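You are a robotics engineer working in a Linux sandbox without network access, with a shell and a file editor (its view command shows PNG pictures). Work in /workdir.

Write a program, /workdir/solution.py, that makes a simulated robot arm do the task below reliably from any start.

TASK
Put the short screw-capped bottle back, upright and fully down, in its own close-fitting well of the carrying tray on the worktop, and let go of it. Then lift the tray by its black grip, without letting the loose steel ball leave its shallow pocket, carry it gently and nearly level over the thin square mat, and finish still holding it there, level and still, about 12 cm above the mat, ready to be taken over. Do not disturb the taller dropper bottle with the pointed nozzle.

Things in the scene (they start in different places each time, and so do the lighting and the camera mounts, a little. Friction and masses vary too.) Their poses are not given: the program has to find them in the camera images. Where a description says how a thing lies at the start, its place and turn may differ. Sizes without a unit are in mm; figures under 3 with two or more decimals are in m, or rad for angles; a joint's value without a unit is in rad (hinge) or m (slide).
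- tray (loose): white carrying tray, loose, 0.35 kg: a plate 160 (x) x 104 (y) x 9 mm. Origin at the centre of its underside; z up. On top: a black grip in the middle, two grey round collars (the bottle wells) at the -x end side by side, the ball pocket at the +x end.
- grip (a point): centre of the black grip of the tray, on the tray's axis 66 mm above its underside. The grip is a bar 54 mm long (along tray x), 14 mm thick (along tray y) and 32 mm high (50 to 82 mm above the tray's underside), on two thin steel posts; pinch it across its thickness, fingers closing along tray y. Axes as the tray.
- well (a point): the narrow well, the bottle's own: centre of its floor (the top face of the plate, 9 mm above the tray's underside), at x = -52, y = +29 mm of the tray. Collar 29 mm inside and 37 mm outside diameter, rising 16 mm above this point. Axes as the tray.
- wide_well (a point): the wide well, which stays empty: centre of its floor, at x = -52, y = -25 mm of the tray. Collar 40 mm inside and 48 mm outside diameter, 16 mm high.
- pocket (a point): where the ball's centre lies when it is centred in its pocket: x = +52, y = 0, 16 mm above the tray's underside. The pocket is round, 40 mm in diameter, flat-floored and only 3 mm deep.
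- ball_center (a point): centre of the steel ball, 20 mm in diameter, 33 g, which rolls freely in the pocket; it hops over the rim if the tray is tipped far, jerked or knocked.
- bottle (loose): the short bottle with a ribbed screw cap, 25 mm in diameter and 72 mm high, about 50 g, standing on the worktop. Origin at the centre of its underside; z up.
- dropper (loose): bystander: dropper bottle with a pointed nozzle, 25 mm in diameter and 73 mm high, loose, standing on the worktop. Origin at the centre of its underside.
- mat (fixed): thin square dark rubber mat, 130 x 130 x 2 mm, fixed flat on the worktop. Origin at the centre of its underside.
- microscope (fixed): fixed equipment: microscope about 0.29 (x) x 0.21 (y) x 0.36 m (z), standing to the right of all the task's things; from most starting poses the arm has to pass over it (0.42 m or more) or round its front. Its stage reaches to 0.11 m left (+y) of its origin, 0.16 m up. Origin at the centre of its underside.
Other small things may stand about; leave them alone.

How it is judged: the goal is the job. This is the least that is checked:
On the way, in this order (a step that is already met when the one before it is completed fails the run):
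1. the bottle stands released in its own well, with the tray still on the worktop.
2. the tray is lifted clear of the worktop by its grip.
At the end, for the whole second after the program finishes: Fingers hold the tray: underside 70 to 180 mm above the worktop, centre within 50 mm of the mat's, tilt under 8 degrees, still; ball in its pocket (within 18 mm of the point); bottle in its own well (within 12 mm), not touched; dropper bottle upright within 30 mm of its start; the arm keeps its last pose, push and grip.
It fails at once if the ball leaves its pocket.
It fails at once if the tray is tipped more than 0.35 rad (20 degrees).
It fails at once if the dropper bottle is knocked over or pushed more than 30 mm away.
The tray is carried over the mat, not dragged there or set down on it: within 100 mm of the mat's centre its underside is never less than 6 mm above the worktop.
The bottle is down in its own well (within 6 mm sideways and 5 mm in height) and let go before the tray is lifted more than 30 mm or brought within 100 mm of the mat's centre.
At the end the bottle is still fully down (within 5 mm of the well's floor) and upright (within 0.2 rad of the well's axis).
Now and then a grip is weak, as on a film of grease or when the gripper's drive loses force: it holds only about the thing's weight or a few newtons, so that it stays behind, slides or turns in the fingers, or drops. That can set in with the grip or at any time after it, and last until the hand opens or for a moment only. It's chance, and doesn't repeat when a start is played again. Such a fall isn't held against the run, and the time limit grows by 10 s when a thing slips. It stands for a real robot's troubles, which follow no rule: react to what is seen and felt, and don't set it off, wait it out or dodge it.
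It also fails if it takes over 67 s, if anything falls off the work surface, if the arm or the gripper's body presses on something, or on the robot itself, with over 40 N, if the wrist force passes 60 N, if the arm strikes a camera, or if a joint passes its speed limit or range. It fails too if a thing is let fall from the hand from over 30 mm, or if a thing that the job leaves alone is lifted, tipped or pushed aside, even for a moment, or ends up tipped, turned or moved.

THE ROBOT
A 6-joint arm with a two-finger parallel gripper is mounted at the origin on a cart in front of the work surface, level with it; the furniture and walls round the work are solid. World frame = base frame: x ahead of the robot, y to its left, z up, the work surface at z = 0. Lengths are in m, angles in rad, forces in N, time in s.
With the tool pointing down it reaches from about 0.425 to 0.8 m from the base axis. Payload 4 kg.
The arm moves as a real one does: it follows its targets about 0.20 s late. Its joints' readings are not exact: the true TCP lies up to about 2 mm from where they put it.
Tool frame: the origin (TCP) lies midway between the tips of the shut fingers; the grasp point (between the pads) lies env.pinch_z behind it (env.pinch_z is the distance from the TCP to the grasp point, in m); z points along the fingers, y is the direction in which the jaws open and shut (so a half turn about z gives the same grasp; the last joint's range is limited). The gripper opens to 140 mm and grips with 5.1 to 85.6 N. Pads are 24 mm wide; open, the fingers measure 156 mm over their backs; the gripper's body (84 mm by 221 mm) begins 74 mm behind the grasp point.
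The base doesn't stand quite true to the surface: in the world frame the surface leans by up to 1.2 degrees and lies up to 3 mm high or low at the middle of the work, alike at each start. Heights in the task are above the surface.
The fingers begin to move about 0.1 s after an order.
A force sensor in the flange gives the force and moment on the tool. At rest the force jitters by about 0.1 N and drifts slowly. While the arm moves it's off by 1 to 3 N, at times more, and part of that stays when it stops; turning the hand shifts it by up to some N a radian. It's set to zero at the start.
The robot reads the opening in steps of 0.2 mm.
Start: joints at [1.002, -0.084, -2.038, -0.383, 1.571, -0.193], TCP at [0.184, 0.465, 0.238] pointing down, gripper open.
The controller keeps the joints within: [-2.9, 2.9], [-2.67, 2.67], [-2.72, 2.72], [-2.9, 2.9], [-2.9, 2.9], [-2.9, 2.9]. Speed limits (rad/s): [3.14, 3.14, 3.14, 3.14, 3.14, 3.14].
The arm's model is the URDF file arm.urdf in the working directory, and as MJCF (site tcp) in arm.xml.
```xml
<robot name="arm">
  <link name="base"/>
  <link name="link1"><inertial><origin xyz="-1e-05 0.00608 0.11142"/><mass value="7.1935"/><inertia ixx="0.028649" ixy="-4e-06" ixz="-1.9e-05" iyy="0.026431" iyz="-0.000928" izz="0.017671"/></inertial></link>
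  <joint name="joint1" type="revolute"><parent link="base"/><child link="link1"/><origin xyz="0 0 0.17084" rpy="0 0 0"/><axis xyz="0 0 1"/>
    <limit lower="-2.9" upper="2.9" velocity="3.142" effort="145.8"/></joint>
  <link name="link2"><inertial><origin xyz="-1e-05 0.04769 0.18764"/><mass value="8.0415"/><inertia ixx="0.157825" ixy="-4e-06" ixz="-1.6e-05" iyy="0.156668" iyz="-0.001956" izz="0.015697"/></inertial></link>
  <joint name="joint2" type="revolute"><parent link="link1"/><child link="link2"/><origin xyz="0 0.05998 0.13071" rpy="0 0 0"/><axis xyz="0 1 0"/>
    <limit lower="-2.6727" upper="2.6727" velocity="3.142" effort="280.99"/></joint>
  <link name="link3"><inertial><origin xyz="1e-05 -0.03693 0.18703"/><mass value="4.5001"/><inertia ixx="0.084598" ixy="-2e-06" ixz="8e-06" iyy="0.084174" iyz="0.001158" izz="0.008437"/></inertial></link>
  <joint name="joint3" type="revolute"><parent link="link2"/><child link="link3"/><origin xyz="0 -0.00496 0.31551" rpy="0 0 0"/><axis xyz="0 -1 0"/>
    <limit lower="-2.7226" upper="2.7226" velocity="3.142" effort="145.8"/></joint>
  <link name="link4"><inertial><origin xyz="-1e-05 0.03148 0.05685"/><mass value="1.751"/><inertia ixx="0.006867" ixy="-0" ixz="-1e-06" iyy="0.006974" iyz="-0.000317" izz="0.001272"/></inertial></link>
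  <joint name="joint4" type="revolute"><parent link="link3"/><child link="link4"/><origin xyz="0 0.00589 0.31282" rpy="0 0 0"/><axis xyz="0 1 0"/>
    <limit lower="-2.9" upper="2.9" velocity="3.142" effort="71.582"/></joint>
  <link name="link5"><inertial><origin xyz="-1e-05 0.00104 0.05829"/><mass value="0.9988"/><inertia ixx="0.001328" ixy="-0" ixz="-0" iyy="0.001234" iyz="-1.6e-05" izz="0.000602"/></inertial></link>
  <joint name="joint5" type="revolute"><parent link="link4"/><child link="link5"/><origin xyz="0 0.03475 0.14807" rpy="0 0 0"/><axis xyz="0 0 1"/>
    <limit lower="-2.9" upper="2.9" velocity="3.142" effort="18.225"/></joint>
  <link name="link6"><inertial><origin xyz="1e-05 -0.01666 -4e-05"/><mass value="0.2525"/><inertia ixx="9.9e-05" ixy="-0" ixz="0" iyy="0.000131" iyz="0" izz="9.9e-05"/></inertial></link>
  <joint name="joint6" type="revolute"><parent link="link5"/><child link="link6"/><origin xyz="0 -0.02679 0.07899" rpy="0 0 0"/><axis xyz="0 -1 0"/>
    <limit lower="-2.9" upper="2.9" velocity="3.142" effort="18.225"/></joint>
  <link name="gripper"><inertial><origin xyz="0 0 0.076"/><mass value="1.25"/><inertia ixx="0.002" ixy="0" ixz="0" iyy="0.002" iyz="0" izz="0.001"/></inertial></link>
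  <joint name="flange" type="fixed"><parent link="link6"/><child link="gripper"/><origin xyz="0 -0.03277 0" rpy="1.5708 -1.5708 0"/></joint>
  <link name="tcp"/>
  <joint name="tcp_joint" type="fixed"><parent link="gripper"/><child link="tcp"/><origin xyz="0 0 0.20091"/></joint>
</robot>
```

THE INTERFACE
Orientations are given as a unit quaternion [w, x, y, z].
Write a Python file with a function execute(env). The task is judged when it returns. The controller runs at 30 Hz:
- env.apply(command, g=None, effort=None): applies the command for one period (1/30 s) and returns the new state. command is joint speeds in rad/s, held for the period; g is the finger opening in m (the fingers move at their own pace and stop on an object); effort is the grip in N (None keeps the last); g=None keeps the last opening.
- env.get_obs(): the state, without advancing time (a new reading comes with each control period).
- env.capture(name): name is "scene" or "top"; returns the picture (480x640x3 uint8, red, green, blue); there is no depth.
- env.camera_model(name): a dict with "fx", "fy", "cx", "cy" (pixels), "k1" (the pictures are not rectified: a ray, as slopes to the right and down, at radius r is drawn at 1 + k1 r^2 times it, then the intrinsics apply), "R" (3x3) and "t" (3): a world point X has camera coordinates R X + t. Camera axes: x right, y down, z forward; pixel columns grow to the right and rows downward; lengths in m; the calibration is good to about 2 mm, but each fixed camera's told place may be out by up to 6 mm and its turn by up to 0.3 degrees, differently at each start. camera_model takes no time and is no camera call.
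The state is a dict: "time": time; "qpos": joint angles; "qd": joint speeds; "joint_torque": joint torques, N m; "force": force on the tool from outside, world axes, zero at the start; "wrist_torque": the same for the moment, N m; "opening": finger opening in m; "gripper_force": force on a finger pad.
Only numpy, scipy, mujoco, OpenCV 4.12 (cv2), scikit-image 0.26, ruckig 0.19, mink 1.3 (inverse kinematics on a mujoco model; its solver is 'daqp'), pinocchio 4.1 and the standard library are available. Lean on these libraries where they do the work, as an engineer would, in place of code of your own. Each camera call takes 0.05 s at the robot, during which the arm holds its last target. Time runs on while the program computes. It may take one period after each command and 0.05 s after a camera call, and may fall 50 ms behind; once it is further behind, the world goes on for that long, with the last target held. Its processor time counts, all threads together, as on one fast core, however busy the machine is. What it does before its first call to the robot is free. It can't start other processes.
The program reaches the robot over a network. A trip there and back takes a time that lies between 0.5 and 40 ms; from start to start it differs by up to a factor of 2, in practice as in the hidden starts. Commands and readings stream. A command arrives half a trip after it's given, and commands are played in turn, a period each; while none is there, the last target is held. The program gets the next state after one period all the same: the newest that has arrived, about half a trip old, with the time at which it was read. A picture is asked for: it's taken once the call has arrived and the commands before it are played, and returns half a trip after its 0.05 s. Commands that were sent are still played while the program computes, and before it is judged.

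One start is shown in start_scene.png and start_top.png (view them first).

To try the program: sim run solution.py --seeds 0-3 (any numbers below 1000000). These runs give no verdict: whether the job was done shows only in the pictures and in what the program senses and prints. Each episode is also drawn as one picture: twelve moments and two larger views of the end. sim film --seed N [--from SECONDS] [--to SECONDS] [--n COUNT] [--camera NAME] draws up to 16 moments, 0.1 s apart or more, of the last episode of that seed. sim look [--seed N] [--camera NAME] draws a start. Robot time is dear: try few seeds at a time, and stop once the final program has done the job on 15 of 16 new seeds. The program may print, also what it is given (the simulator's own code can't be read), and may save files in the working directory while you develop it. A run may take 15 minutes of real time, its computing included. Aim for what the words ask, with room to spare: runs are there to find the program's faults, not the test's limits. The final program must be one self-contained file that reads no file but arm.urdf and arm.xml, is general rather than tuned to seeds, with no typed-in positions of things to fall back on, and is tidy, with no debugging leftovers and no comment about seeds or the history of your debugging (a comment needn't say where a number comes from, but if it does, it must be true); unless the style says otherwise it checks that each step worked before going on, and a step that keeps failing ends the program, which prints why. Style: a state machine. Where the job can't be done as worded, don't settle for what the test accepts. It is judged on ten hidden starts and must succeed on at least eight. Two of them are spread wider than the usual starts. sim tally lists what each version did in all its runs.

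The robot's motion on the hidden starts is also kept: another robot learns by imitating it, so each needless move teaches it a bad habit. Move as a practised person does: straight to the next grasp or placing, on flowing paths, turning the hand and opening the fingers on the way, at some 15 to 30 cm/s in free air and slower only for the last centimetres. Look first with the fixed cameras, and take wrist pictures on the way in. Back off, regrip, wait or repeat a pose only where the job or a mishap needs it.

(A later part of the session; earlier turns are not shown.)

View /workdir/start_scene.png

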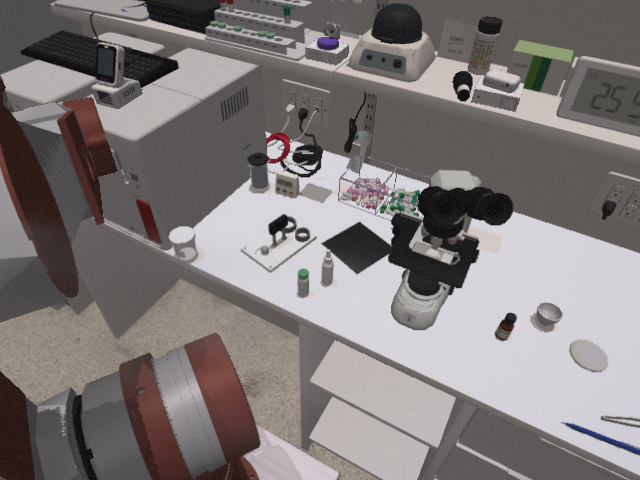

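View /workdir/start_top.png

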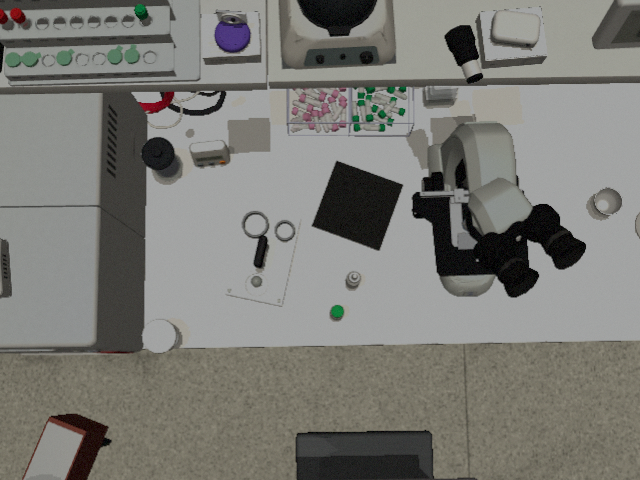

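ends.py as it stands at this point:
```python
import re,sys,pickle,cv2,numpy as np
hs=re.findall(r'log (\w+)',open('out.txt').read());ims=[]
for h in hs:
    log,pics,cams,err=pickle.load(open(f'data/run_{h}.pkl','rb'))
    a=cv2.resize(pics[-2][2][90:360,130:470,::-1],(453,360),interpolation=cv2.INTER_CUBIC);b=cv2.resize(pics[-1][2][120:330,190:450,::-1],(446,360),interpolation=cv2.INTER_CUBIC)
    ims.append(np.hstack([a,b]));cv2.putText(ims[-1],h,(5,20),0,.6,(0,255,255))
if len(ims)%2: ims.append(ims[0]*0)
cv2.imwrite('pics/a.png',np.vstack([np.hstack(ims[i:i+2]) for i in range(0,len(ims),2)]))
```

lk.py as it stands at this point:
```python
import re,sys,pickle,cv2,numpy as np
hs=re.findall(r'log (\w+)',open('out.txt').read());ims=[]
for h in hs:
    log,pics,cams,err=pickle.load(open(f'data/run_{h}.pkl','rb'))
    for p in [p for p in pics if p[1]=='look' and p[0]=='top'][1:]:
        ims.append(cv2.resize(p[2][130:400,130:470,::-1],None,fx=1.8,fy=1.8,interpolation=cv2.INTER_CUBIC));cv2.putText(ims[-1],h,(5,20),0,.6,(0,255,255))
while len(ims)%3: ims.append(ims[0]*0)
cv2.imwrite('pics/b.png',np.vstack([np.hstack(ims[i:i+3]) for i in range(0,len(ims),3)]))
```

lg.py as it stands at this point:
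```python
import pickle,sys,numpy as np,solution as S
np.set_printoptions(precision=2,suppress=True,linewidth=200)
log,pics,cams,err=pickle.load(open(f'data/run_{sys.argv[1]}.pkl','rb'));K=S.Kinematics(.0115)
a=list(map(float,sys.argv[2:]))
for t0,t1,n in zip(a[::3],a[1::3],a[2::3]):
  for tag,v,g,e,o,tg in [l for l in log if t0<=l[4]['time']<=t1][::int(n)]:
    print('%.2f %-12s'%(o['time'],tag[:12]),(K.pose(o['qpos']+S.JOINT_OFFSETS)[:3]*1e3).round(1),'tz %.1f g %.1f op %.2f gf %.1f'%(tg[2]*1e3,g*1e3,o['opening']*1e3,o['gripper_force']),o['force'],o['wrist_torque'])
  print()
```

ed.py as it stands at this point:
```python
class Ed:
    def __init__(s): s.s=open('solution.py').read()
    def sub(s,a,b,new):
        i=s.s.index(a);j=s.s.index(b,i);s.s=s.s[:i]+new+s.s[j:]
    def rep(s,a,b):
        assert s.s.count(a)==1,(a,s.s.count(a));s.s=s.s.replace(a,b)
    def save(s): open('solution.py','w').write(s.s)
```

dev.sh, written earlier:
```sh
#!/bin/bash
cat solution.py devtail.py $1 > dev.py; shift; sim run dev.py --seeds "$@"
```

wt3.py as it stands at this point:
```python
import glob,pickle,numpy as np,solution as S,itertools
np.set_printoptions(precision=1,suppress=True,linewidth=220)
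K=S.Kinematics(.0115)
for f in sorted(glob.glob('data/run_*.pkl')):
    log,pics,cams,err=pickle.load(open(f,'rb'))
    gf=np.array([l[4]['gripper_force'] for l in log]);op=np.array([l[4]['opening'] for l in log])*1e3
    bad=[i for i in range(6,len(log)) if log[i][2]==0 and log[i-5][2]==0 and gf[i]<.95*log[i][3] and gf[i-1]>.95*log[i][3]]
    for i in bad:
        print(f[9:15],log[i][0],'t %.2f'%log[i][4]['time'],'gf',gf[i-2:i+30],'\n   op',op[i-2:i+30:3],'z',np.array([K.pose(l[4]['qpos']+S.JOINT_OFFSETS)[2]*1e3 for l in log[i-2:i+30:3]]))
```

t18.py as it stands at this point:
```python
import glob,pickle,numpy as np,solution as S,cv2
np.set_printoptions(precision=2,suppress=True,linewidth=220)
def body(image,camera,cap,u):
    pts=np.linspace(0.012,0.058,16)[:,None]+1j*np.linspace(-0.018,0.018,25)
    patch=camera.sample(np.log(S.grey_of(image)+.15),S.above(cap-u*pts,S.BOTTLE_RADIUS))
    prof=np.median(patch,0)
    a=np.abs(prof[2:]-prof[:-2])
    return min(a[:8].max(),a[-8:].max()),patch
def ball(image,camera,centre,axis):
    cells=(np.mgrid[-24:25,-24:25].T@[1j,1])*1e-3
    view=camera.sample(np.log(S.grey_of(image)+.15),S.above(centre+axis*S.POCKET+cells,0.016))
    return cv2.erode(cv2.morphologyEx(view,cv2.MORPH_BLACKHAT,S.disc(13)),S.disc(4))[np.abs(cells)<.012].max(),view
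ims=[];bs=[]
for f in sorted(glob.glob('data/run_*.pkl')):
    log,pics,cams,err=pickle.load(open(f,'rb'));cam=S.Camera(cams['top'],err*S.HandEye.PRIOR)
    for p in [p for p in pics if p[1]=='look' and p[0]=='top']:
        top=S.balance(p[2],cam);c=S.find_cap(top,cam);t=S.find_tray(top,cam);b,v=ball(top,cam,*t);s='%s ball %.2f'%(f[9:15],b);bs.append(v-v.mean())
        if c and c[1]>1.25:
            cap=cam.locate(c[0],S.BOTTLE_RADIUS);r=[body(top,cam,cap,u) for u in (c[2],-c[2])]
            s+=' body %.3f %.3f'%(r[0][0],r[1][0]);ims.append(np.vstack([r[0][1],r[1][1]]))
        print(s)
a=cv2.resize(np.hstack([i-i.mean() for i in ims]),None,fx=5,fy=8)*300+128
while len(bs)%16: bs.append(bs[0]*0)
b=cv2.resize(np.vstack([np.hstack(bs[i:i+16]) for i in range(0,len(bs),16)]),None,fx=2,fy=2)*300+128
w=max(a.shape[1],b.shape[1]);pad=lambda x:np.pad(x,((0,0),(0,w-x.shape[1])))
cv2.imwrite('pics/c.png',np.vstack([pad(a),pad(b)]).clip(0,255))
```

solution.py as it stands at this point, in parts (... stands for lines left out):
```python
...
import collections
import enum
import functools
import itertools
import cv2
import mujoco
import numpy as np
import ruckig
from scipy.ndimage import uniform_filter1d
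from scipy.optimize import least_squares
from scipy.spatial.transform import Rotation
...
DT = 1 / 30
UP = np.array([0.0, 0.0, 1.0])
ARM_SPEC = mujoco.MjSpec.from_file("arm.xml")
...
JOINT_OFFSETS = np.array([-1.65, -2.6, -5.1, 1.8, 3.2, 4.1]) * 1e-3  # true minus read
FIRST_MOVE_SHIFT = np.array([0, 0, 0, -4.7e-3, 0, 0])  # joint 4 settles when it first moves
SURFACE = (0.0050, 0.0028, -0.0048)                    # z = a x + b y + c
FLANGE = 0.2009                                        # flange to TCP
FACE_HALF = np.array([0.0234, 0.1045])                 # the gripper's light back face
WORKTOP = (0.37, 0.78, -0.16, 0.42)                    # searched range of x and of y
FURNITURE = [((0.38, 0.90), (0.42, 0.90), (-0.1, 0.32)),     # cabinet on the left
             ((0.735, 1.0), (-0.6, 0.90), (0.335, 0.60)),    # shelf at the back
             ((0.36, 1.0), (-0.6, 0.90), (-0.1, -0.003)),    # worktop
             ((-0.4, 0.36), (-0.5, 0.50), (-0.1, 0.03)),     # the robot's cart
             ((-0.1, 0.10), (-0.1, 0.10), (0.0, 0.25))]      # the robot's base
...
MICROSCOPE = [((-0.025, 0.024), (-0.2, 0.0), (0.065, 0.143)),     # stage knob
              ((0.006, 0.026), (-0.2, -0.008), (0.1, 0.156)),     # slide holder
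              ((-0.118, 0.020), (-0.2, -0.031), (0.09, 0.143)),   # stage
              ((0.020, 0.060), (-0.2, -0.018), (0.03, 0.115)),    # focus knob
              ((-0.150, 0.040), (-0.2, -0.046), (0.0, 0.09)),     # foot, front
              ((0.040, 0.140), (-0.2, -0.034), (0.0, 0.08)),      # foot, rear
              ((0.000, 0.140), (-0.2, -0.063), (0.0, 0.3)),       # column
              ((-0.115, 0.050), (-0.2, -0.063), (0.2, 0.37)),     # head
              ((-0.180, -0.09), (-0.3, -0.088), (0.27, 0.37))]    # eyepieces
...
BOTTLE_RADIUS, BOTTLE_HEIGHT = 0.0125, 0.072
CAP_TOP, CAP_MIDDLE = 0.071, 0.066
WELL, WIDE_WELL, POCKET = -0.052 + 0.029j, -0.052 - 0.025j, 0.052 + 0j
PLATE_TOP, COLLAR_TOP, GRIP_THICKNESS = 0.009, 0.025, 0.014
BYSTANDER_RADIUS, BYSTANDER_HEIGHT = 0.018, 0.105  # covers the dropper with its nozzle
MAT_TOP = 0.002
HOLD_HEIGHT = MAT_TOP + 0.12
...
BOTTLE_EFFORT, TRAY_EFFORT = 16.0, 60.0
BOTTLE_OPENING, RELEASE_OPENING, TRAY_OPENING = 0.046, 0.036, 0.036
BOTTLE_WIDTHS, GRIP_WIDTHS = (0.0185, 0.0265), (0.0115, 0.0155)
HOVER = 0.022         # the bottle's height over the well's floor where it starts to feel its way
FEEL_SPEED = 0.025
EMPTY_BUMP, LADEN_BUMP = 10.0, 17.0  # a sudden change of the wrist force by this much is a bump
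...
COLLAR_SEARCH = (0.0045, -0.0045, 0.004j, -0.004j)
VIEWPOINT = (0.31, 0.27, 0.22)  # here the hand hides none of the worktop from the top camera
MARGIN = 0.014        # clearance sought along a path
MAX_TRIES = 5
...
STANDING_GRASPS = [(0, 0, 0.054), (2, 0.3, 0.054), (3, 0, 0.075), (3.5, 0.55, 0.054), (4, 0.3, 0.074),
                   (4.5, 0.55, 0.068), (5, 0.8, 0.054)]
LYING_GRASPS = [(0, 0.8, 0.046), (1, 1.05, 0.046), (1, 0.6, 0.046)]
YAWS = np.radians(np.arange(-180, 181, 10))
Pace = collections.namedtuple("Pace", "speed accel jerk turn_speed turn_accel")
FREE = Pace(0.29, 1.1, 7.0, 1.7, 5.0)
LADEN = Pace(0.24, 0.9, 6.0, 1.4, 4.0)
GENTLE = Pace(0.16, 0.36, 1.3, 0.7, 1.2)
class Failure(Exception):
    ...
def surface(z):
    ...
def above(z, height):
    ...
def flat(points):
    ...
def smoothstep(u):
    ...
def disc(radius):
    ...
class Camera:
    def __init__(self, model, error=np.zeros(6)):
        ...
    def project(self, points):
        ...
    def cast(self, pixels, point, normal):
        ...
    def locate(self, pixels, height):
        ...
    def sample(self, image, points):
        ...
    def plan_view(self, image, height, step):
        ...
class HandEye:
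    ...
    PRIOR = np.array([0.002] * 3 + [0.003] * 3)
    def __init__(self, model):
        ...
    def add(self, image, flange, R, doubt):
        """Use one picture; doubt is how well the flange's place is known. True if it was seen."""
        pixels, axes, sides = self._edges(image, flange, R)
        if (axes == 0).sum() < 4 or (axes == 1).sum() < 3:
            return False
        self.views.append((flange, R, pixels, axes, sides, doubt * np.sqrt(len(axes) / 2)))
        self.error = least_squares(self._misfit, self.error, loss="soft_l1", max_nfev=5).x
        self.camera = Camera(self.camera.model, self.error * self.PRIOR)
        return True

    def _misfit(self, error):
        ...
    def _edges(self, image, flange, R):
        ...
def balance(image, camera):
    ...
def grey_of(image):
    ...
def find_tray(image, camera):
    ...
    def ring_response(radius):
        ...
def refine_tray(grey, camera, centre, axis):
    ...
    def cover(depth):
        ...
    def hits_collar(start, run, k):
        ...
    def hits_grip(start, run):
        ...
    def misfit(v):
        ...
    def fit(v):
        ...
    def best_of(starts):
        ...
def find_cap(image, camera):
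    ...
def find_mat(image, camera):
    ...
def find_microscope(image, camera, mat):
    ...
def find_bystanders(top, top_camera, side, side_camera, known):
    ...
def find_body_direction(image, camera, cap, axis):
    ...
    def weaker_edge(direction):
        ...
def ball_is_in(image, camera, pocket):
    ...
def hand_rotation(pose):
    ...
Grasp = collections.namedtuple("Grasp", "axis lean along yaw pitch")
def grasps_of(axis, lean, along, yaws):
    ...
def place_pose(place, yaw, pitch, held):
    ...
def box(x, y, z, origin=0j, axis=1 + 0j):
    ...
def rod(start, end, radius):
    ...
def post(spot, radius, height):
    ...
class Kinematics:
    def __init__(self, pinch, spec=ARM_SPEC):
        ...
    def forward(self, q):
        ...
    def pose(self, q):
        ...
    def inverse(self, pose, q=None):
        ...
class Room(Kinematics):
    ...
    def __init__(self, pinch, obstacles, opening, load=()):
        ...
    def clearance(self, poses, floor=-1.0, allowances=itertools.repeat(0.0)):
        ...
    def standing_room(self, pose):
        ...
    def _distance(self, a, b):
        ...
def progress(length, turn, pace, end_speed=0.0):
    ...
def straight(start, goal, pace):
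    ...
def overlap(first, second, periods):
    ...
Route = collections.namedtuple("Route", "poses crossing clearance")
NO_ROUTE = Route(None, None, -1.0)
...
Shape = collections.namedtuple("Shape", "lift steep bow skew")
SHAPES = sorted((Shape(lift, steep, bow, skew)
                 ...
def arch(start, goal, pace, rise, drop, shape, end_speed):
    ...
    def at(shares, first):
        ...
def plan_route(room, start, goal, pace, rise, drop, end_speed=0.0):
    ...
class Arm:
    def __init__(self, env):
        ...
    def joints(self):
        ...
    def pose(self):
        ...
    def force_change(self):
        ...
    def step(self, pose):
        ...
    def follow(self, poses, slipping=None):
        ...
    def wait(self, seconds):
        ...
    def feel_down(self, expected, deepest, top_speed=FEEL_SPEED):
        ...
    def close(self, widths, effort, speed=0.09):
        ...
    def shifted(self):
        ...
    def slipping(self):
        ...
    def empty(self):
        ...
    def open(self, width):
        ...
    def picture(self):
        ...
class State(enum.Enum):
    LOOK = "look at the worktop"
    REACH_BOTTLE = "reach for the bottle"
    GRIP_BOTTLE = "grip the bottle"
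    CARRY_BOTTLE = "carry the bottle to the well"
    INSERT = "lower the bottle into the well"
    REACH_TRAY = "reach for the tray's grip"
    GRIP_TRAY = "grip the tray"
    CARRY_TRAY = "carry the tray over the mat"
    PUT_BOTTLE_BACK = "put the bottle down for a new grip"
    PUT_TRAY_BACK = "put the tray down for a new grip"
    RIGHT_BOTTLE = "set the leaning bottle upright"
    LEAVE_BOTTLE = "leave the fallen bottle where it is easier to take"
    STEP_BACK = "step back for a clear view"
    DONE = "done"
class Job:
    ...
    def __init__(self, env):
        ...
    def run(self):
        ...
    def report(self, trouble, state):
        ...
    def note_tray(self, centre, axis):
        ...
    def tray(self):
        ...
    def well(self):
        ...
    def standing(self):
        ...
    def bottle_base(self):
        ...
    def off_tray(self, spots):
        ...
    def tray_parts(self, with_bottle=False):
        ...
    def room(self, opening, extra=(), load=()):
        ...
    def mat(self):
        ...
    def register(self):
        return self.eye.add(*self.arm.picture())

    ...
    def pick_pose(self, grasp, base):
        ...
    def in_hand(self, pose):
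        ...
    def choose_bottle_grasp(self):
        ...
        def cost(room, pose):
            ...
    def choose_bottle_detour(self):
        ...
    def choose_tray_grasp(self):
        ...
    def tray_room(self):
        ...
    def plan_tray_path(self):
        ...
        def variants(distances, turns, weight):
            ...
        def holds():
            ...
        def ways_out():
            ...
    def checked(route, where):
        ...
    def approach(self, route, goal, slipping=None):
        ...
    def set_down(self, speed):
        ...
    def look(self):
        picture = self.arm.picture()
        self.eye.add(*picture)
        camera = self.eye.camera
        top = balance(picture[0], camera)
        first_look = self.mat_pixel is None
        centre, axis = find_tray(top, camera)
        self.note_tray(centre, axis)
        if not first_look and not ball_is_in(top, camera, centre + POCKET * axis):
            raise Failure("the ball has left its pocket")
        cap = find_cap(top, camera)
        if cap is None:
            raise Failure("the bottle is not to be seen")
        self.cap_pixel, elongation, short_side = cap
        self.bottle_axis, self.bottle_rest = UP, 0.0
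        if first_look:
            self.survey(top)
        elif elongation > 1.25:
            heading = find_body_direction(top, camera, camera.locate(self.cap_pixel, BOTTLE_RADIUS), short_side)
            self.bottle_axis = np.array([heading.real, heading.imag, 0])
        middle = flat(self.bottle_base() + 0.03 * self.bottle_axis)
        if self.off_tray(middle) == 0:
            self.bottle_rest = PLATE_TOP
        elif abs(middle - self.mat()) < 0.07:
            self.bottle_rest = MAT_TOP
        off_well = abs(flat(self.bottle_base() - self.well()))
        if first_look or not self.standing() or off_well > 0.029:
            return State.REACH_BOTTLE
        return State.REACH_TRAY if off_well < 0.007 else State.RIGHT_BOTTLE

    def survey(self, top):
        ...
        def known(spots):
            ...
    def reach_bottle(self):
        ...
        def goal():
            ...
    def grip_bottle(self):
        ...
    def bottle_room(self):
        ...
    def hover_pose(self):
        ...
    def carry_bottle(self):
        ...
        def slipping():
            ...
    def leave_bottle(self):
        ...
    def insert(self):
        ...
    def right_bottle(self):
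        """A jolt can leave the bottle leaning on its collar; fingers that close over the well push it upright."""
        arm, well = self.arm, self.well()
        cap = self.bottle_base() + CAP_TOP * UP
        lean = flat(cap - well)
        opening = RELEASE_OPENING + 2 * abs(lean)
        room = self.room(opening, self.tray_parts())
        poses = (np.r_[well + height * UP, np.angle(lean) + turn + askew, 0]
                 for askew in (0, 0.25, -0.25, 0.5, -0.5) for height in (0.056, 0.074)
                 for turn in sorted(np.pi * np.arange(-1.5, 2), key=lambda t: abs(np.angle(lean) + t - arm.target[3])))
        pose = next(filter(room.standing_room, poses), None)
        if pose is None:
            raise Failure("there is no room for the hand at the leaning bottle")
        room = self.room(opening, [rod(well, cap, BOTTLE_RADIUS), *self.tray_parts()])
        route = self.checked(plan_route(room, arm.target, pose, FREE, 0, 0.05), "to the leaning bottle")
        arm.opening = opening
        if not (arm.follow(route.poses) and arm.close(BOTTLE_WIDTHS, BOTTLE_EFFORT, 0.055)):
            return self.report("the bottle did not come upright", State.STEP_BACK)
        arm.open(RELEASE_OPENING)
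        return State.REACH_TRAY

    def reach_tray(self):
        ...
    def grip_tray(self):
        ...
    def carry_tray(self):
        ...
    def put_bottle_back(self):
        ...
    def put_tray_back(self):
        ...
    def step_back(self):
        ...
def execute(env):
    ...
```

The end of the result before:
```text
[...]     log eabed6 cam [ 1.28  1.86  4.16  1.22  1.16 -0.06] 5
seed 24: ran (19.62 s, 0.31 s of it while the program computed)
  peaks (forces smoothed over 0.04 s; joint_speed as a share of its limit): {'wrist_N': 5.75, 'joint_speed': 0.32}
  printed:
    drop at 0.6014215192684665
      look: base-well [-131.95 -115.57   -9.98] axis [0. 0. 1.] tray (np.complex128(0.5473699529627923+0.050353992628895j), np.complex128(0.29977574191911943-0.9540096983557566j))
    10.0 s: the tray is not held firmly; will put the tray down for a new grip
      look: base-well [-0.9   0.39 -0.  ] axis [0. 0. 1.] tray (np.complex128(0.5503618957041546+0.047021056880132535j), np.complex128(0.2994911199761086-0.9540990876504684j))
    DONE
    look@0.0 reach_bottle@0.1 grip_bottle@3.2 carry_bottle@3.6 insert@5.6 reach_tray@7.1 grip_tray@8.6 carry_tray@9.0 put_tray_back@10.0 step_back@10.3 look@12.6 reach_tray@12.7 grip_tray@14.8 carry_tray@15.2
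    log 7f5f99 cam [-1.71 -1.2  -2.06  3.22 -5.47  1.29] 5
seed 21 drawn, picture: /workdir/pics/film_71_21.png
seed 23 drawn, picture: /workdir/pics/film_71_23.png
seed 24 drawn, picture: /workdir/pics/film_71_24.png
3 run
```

```bash
cd /workdir && cat > su_d.py <<'E'
def setup(job,spy):
    ins=job.insert;st={}
    def insert():
        s=ins()
        if s is State.REACH_TRAY and not st:
            st['x']=1;a=job.arm;a.wait(.3);c,ax=job.tray();d=1j*np.exp(1j*a.target[3]);d*=np.sign((d/ax).imag)*.025
            a.follow(straight(a.target,a.target+[d.real,d.imag,0,0,0],Pace(.04,.3,2,1,1)));a.wait(.3)
            a.opening=.06;a.wait(.3);a.follow(straight(a.target,a.target+[0,0,.06,0,0],LADEN))
            return State.STEP_BACK
        return s
    job.insert=insert;look=job.look
    def look2():
        s=look();print('  look: base-well',(job.bottle_base()-job.well())*1e3,'axis',job.bottle_axis);return s
    job.look=look2
E
./dev.sh su_d.py 21,24 | tee out.txt; python ends.py; python lk.py
```

View /workdir/pics/a.png

```text
seed 21: ran (19.53 s, 0.31 s of it while the program computed)
  peaks (forces smoothed over 0.04 s; joint_speed as a share of its limit): {'wrist_N': 5.92, 'joint_speed': 0.56}
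  printed:
      look: base-well [ -77.88 -102.14   -9.68] axis [0. 0. 1.]
    3.8 s: the bottle is not held firmly; will put the bottle down for a new grip
      look: base-well [-1.4   0.5  -0.01] axis [0. 0. 1.]
    DONE
    look@0.0 reach_bottle@0.1 grip_bottle@3.0 carry_bottle@3.5 put_bottle_back@3.8 grip_bottle@4.6 carry_bottle@4.9 insert@6.7 step_back@10.8 look@12.7 reach_tray@12.7 grip_tray@14.7 carry_tray@15.1
    log 060ed1 cam [-2.75  3.21  0.31 -0.25 -1.91 -6.36] 6
seed 24: ran (20.01 s, 0.28 s of it while the program computed)
  peaks (forces smoothed over 0.04 s; joint_speed as a share of its limit): {'wrist_N': 5.67, 'joint_speed': 0.32}
  printed:
      look: base-well [-131.95 -115.57   -9.98] axis [0. 0. 1.]
    3.9 s: the bottle is not held firmly; will put the bottle down for a new grip
      look: base-well [1.13 0.35 0.01] axis [0. 0. 1.]
    DONE
    look@0.0 reach_bottle@0.1 grip_bottle@3.2 carry_bottle@3.6 put_bottle_back@3.9 grip_bottle@4.3 carry_bottle@4.7 insert@6.7 step_back@10.8 look@13.0 reach_tray@13.1 grip_tray@15.2 carry_tray@15.6
    log 7f5f99 cam [-1.55 -1.22 -2.08  3.21 -5.66  1.33] 6
seed 21 drawn, picture: /workdir/pics/film_73_21.png
seed 24 drawn, picture: /workdir/pics/film_73_24.png
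2 run
```

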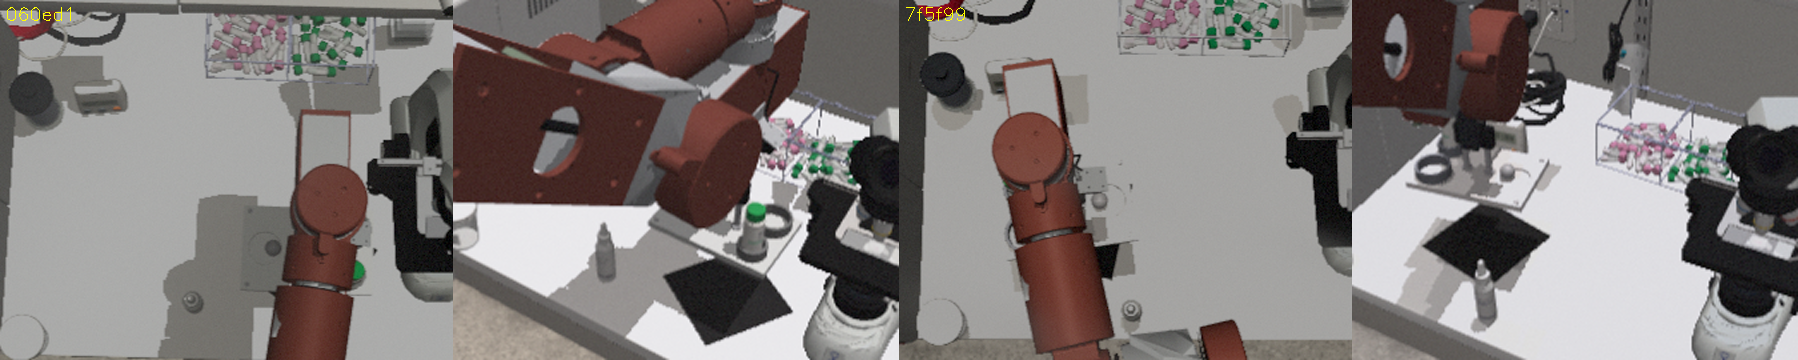

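```bash
cd /workdir && python lg.py 060ed1 3.4 4.2 1 | cut -c1-80; python lg.py 7f5f99 3.5 4.1 1 | cut -c1-80
sed -i 's/imag)\*.025/imag)*.031/' su_d.py
cat >> su_d.py <<'E'
    def look3():
        s=look2()
        if s is State.REACH_TRAY and st and 'f' not in st:
            st['f']=1;print('  faked lean');job.cap_pixel=job.eye.camera.project(job.well()+[-.015,.016,CAP_TOP-PLATE_TOP+.008]);job.bottle_rest=PLATE_TOP;return State.RIGHT_BOTTLE
        return s
    job.look=look3
E
./dev.sh su_d.py 21,24 | tee out.txt; python ends.py; python lk.py
```

```text
3.41 grip_bottle  [450.   59.9  52.8] tz 51.6 g 0.0 op 23.87 gf 16.0 [ 0.65 -0.4
3.49 carry_bottle [450.1  60.   52.8] tz 51.6 g 0.0 op 23.87 gf 16.0 [-0.35  0.1
3.52 carry_bottle [450.2  60.   52.8] tz 51.6 g 0.0 op 23.87 gf 16.0 [-1.1   0.2
3.56 carry_bottle [450.2  60.1  52.8] tz 51.6 g 0.0 op 23.87 gf 16.0 [ 0.78 -0.0
3.59 carry_bottle [449.9  60.1  52.4] tz 51.9 g 0.0 op 24.23 gf 5.0 [ 0.8  -0.09
3.62 carry_bottle [449.5  60.1  52.1] tz 52.5 g 0.0 op 24.23 gf 1.8 [ 0.02  0.1 
3.66 carry_bottle [449.4  60.2  52. ] tz 53.1 g 0.0 op 24.23 gf 1.3 [ 0.29 -0.13
3.69 carry_bottle [449.3  60.2  52. ] tz 53.5 g 0.0 op 24.23 gf 1.2 [0.59 0.27 0
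3.73 carry_bottle [449.1  60.2  52. ] tz 53.9 g 0.0 op 24.23 gf 1.2 [0.66 0.07 0
3.76 carry_bottle [448.9  60.2  52.1] tz 54.1 g 0.0 op 24.23 gf 1.2 [0.12 0.12 0
3.79 carry_bottle [448.8  60.3  52.4] tz 54.2 g 0.0 op 24.23 gf 1.2 [ 0.24  0.19
3.83 put_bottle_b [448.9  60.3  52.8] tz 54.2 g 0.0 op 24.23 gf 1.2 [0.34 0.14 0
3.86 put_bottle_b [449.   60.2  53.2] tz 53.6 g 0.0 op 24.23 gf 1.2 [ 0.22  0.  
3.89 put_bottle_b [449.1  60.3  53.4] tz 53.1 g 0.0 op 24.23 gf 1.2 [ 0.27 -0.02
3.92 put_bottle_b [449.2  60.3  53.5] tz 52.7 g 0.0 op 24.23 gf 1.2 [ 0.34 -0.07
3.96 put_bottle_b [449.1  60.2  53.4] tz 52.4 g 0.0 op 24.23 gf 1.2 [ 0.34  0.27
3.99 put_bottle_b [449.   60.2  53.3] tz 52.1 g 0.0 op 24.23 gf 1.2 [ 0.11 -0.02
4.03 put_bottle_b [449.1  60.3  53.3] tz 51.9 g 0.0 op 24.23 gf 1.2 [0.38 0.26 0
4.06 put_bottle_b [449.2  60.3  53.1] tz 51.6 g 0.0 op 24.23 gf 1.2 [0.11 0.22 0
4.09 put_bottle_b [449.2  60.2  52.8] tz 51.3 g 0.0 op 24.23 gf 1.2 [ 0.1  -0.22
4.12 put_bottle_b [449.2  60.3  52.5] tz 51.1 g 0.0 op 24.23 gf 1.2 [ 0.33 -0.14
4.16 put_bottle_b [449.2  60.3  52.2] tz 50.8 g 0.0 op 24.23 gf 1.2 [ 0.38 -0.04
4.19 put_bottle_b [449.2  60.3  51.9] tz 50.5 g 0.0 op 24.23 gf 1.2 [ 0.45 -0.09

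3.51 grip_bottle  [431.7  -9.6  52.9] tz 51.3 g 16.0 op 28.12 gf 0.0 [-0.11 -1.2
3.54 grip_bottle  [431.6  -9.6  52.7] tz 51.3 g 0.0 op 25.16 gf 0.1 [-0.57 -1.57
3.58 grip_bottle  [431.6  -9.5  52.6] tz 51.3 g 0.0 op 23.87 gf 16.0 [-0.61 -0.9
3.66 carry_bottle [431.7  -9.6  52.6] tz 51.3 g 0.0 op 23.87 gf 16.0 [-1.54 -1.4
3.69 carry_bottle [431.7  -9.6  52.6] tz 51.3 g 0.0 op 23.87 gf 16.0 [-1.85 -1.1
3.73 carry_bottle [431.6  -9.5  52.4] tz 51.4 g 0.0 op 24.05 gf 8.9 [-0.4  -0.78
3.76 carry_bottle [431.2  -9.4  52. ] tz 51.6 g 0.0 op 24.23 gf 3.1 [-0.43 -1.03
3.79 carry_bottle [431.   -9.3  51.8] tz 51.8 g 0.0 op 24.23 gf 2.2 [-0.78 -1.38
3.83 carry_bottle [431.   -9.3  51.8] tz 52.0 g 0.0 op 24.23 gf 2.0 [-0.11 -1.39
3.86 carry_bottle [430.9  -9.3  51.8] tz 52.1 g 0.0 op 24.23 gf 1.9 [-0.22 -1.16
3.89 carry_bottle [430.9  -9.3  51.7] tz 52.2 g 0.0 op 24.23 gf 1.9 [ 0.11 -1.15
3.92 carry_bottle [430.8  -9.2  51.6] tz 52.2 g 0.0 op 24.23 gf 1.9 [ 0.24 -1.41
3.96 put_bottle_b [430.6  -9.2  51.6] tz 52.2 g 0.0 op 24.23 gf 1.9 [ 0.05 -1.24
3.99 put_bottle_b [430.5  -9.2  51.6] tz 51.9 g 36.0 op 24.23 gf 1.9 [ 0.15 -1.3
4.03 put_bottle_b [430.5  -9.2  51.7] tz 51.9 g 36.0 op 24.23 gf 1.9 [-0.1  -1.2
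4.06 put_bottle_b [430.5  -9.2  51.7] tz 51.9 g 36.0 op 24.23 gf 1.9 [-0.09 -1.0
4.09 put_bottle_b [430.6  -9.2  51.8] tz 51.9 g 36.0 op 26.82 gf 0.0 [ 0.04 -1.2

seed 21: ran (21.08 s, 0.28 s of it while the program computed)
  peaks (forces smoothed over 0.04 s; joint_speed as a share of its limit): {'wrist_N': 6.0, 'joint_speed': 0.58}
  printed:
      look: base-well [ -77.88 -102.14   -9.68] axis [0. 0. 1.]
      look: base-well [-22.89  14.87  -9.07] axis [0. 0. 1.]
    DONE
    look@0.0 reach_bottle@0.1 grip_bottle@3.0 carry_bottle@3.4 insert@5.2 step_back@9.4 look@11.2 right_bottle@11.2 reach_tray@14.7 grip_tray@16.2 carry_tray@16.6
    log 060ed1 cam [-2.62  2.83  0.22 -0.66 -2.03 -6.37] 5
seed 24: ran (22.67 s, 0.29 s of it while the program computed)
  peaks (forces smoothed over 0.04 s; joint_speed as a share of its limit): {'wrist_N': 5.8, 'joint_speed': 0.53}
  printed:
      look: base-well [-131.95 -115.57   -9.98] axis [0. 0. 1.]
      look: base-well [1.   0.08 0.01] axis [0. 0. 1.]
      faked lean
    DONE
    look@0.0 reach_bottle@0.1 grip_bottle@3.2 carry_bottle@3.6 insert@5.6 step_back@9.9 look@12.1 right_bottle@12.2 reach_tray@15.9 grip_tray@17.9 carry_tray@18.3
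    log 7f5f99 cam [-1.6  -1.3  -2.07  3.13 -5.58  1.26] 5
seed 21 drawn, picture: /workdir/pics/film_75_21.png
seed 24 drawn, picture: /workdir/pics/film_75_24.png
2 run
```

View /workdir/pics/a.png

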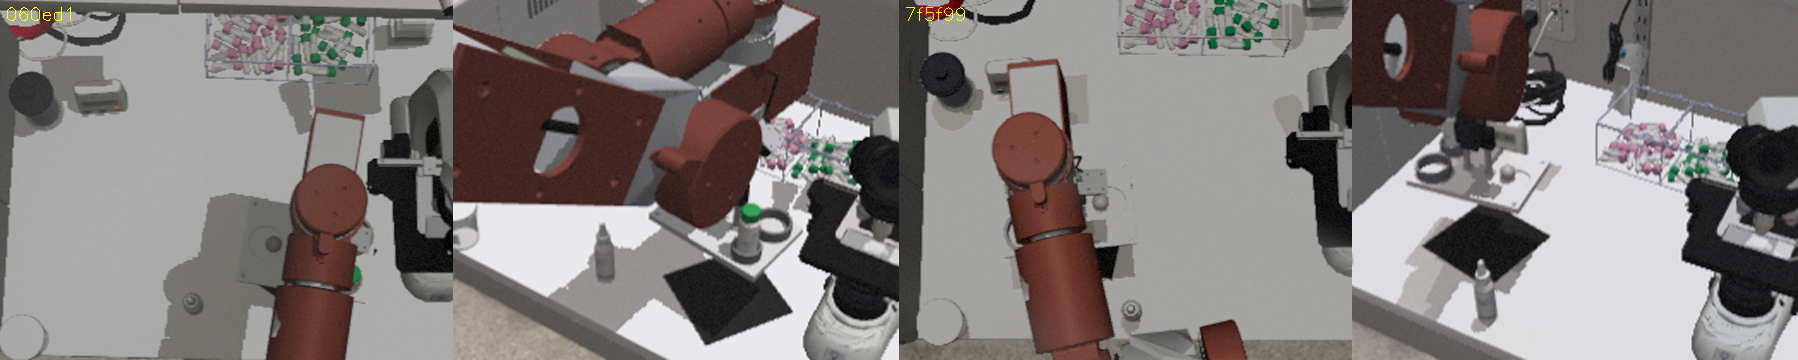

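```bash
cd /workdir && cat > e5.py <<'E'
from ed import Ed
e=Ed()
e.rep("off_well > 0.029","off_well > 0.032")
e.rep('''"""Use one picture; doubt is how well the flange's place is known. True if it was seen."""''','''"""Use one picture, if it shows enough of the face; doubt is how well the flange's place is known."""''')
e.rep('''(axes == 1).sum() < 3:
            return False
''','''(axes == 1).sum() < 3:
            return
''')
e.rep('''self.error * self.PRIOR)
        return True
''','''self.error * self.PRIOR)
''')
e.rep("        return self.eye.add(*self.arm.picture())","        self.eye.add(*self.arm.picture())")
e.rep('''        poses = (np.r_[well + height * UP, np.angle(lean) + turn + askew, 0]
                 for askew in (0, 0.25, -0.25, 0.5, -0.5) for height in (0.056, 0.074)
                 for turn in sorted(np.pi * np.arange(-1.5, 2), key=lambda t: abs(np.angle(lean) + t - arm.target[3])))
''','''        yaws = sorted(np.angle(lean) + np.pi * np.arange(-1.5, 2), key=lambda yaw: abs(yaw - arm.target[3]))
        poses = (np.r_[well + height * UP, yaw + askew, 0]
                 for askew in (0, 0.25, -0.25, 0.5, -0.5) for height in (0.056, 0.074) for yaw in yaws)
''')
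e.rep('''        arm, well = self.arm, self.well()
        cap = self.bottle_base() + CAP_TOP * UP
''','''        arm, well = self.arm, self.well()
        self.bottle_rest = PLATE_TOP
        cap = self.bottle_base() + CAP_TOP * UP
''')
e.save()
E
python e5.py; awk 'length>120{print FILENAME":"FNR": "length}' solution.py
python - <<'E'
import ast,re,collections
src=open('solution.py').read();t=ast.parse(src)
words=collections.Counter(re.findall(r'\w+',src))
for n in ast.walk(t):
    nm=[n.name] if isinstance(n,(ast.FunctionDef,ast.ClassDef)) else [n.id] if isinstance(n,ast.Name) else [n.attr] if isinstance(n,ast.Attribute) and isinstance(n.ctx,ast.Store) else [a.asname or a.name for a in n.names] if isinstance(n,(ast.Import,ast.ImportFrom)) else []
    for x in nm:
        if words[x]==1 and not hasattr(__builtins__,x): print(x,end=' ')
print()
for f in ast.walk(t):
    if isinstance(f,ast.FunctionDef):
        st={n.id for n in ast.walk(f) if isinstance(n,ast.Name) and isinstance(n.ctx,ast.Store)}|{a.arg for a in f.args.args}
        ld={n.id for n in ast.walk(f) if isinstance(n,ast.Name) and isinstance(n.ctx,ast.Load)}
        if st-ld-{'_'}: print(f.name,st-ld)
E
cat > tilt.py <<'E'
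import glob,pickle,numpy as np,solution as S,cv2,os
K=S.Kinematics(.0115);ims=[]
for f in sorted(glob.glob('data/run_*.pkl'),key=os.path.getmtime)[::-1]:
    log,pics,cams,err=pickle.load(open(f,'rb'))
    if log[-1][0]!='carry_tray': continue
    cam=S.Camera(cams['scene']);p,R=K.forward(log[-1][4]['qpos']+S.JOINT_OFFSETS)
    i=max(i for i,l in enumerate(log) if l[0]=='grip_tray');p0=log[i][5];h=p0[2]-S.surface(S.flat(p0))
    im=cv2.resize(pics[-1][2][...,::-1],None,fx=4,fy=4,interpolation=cv2.INTER_CUBIC)
    c=p+R[:,2]*(h-.009);pts=np.array([c+R[:,0]*x+R[:,1]*y for x,y in [(.08,.052),(.08,-.052),(-.08,-.052),(-.08,.052)]])
    px=(cam.project(pts)+.5)*4
    for q in px: cv2.circle(im,tuple(int(a) for a in q),3,(0,0,255),-1)
    x,y=px.mean(0).astype(int);ims.append(im[y-190:y+130,x-230:x+230]);cv2.putText(ims[-1],f[9:15],(5,20),0,.6,(0,255,255))
    if len(ims)==16: break
cv2.imwrite('pics/c.png',np.vstack([np.hstack(ims[i:i+4]) for i in range(0,16,4)]))
E
OMP_NUM_THREADS=1 python tilt.py
```

View /workdir/pics/c.png

```text
execute reach_bottle grip_bottle carry_bottle leave_bottle insert right_bottle reach_tray grip_tray carry_tray put_bottle_back put_tray_back step_back max_velocity target_position target_velocity max_acceleration max_jerk
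```

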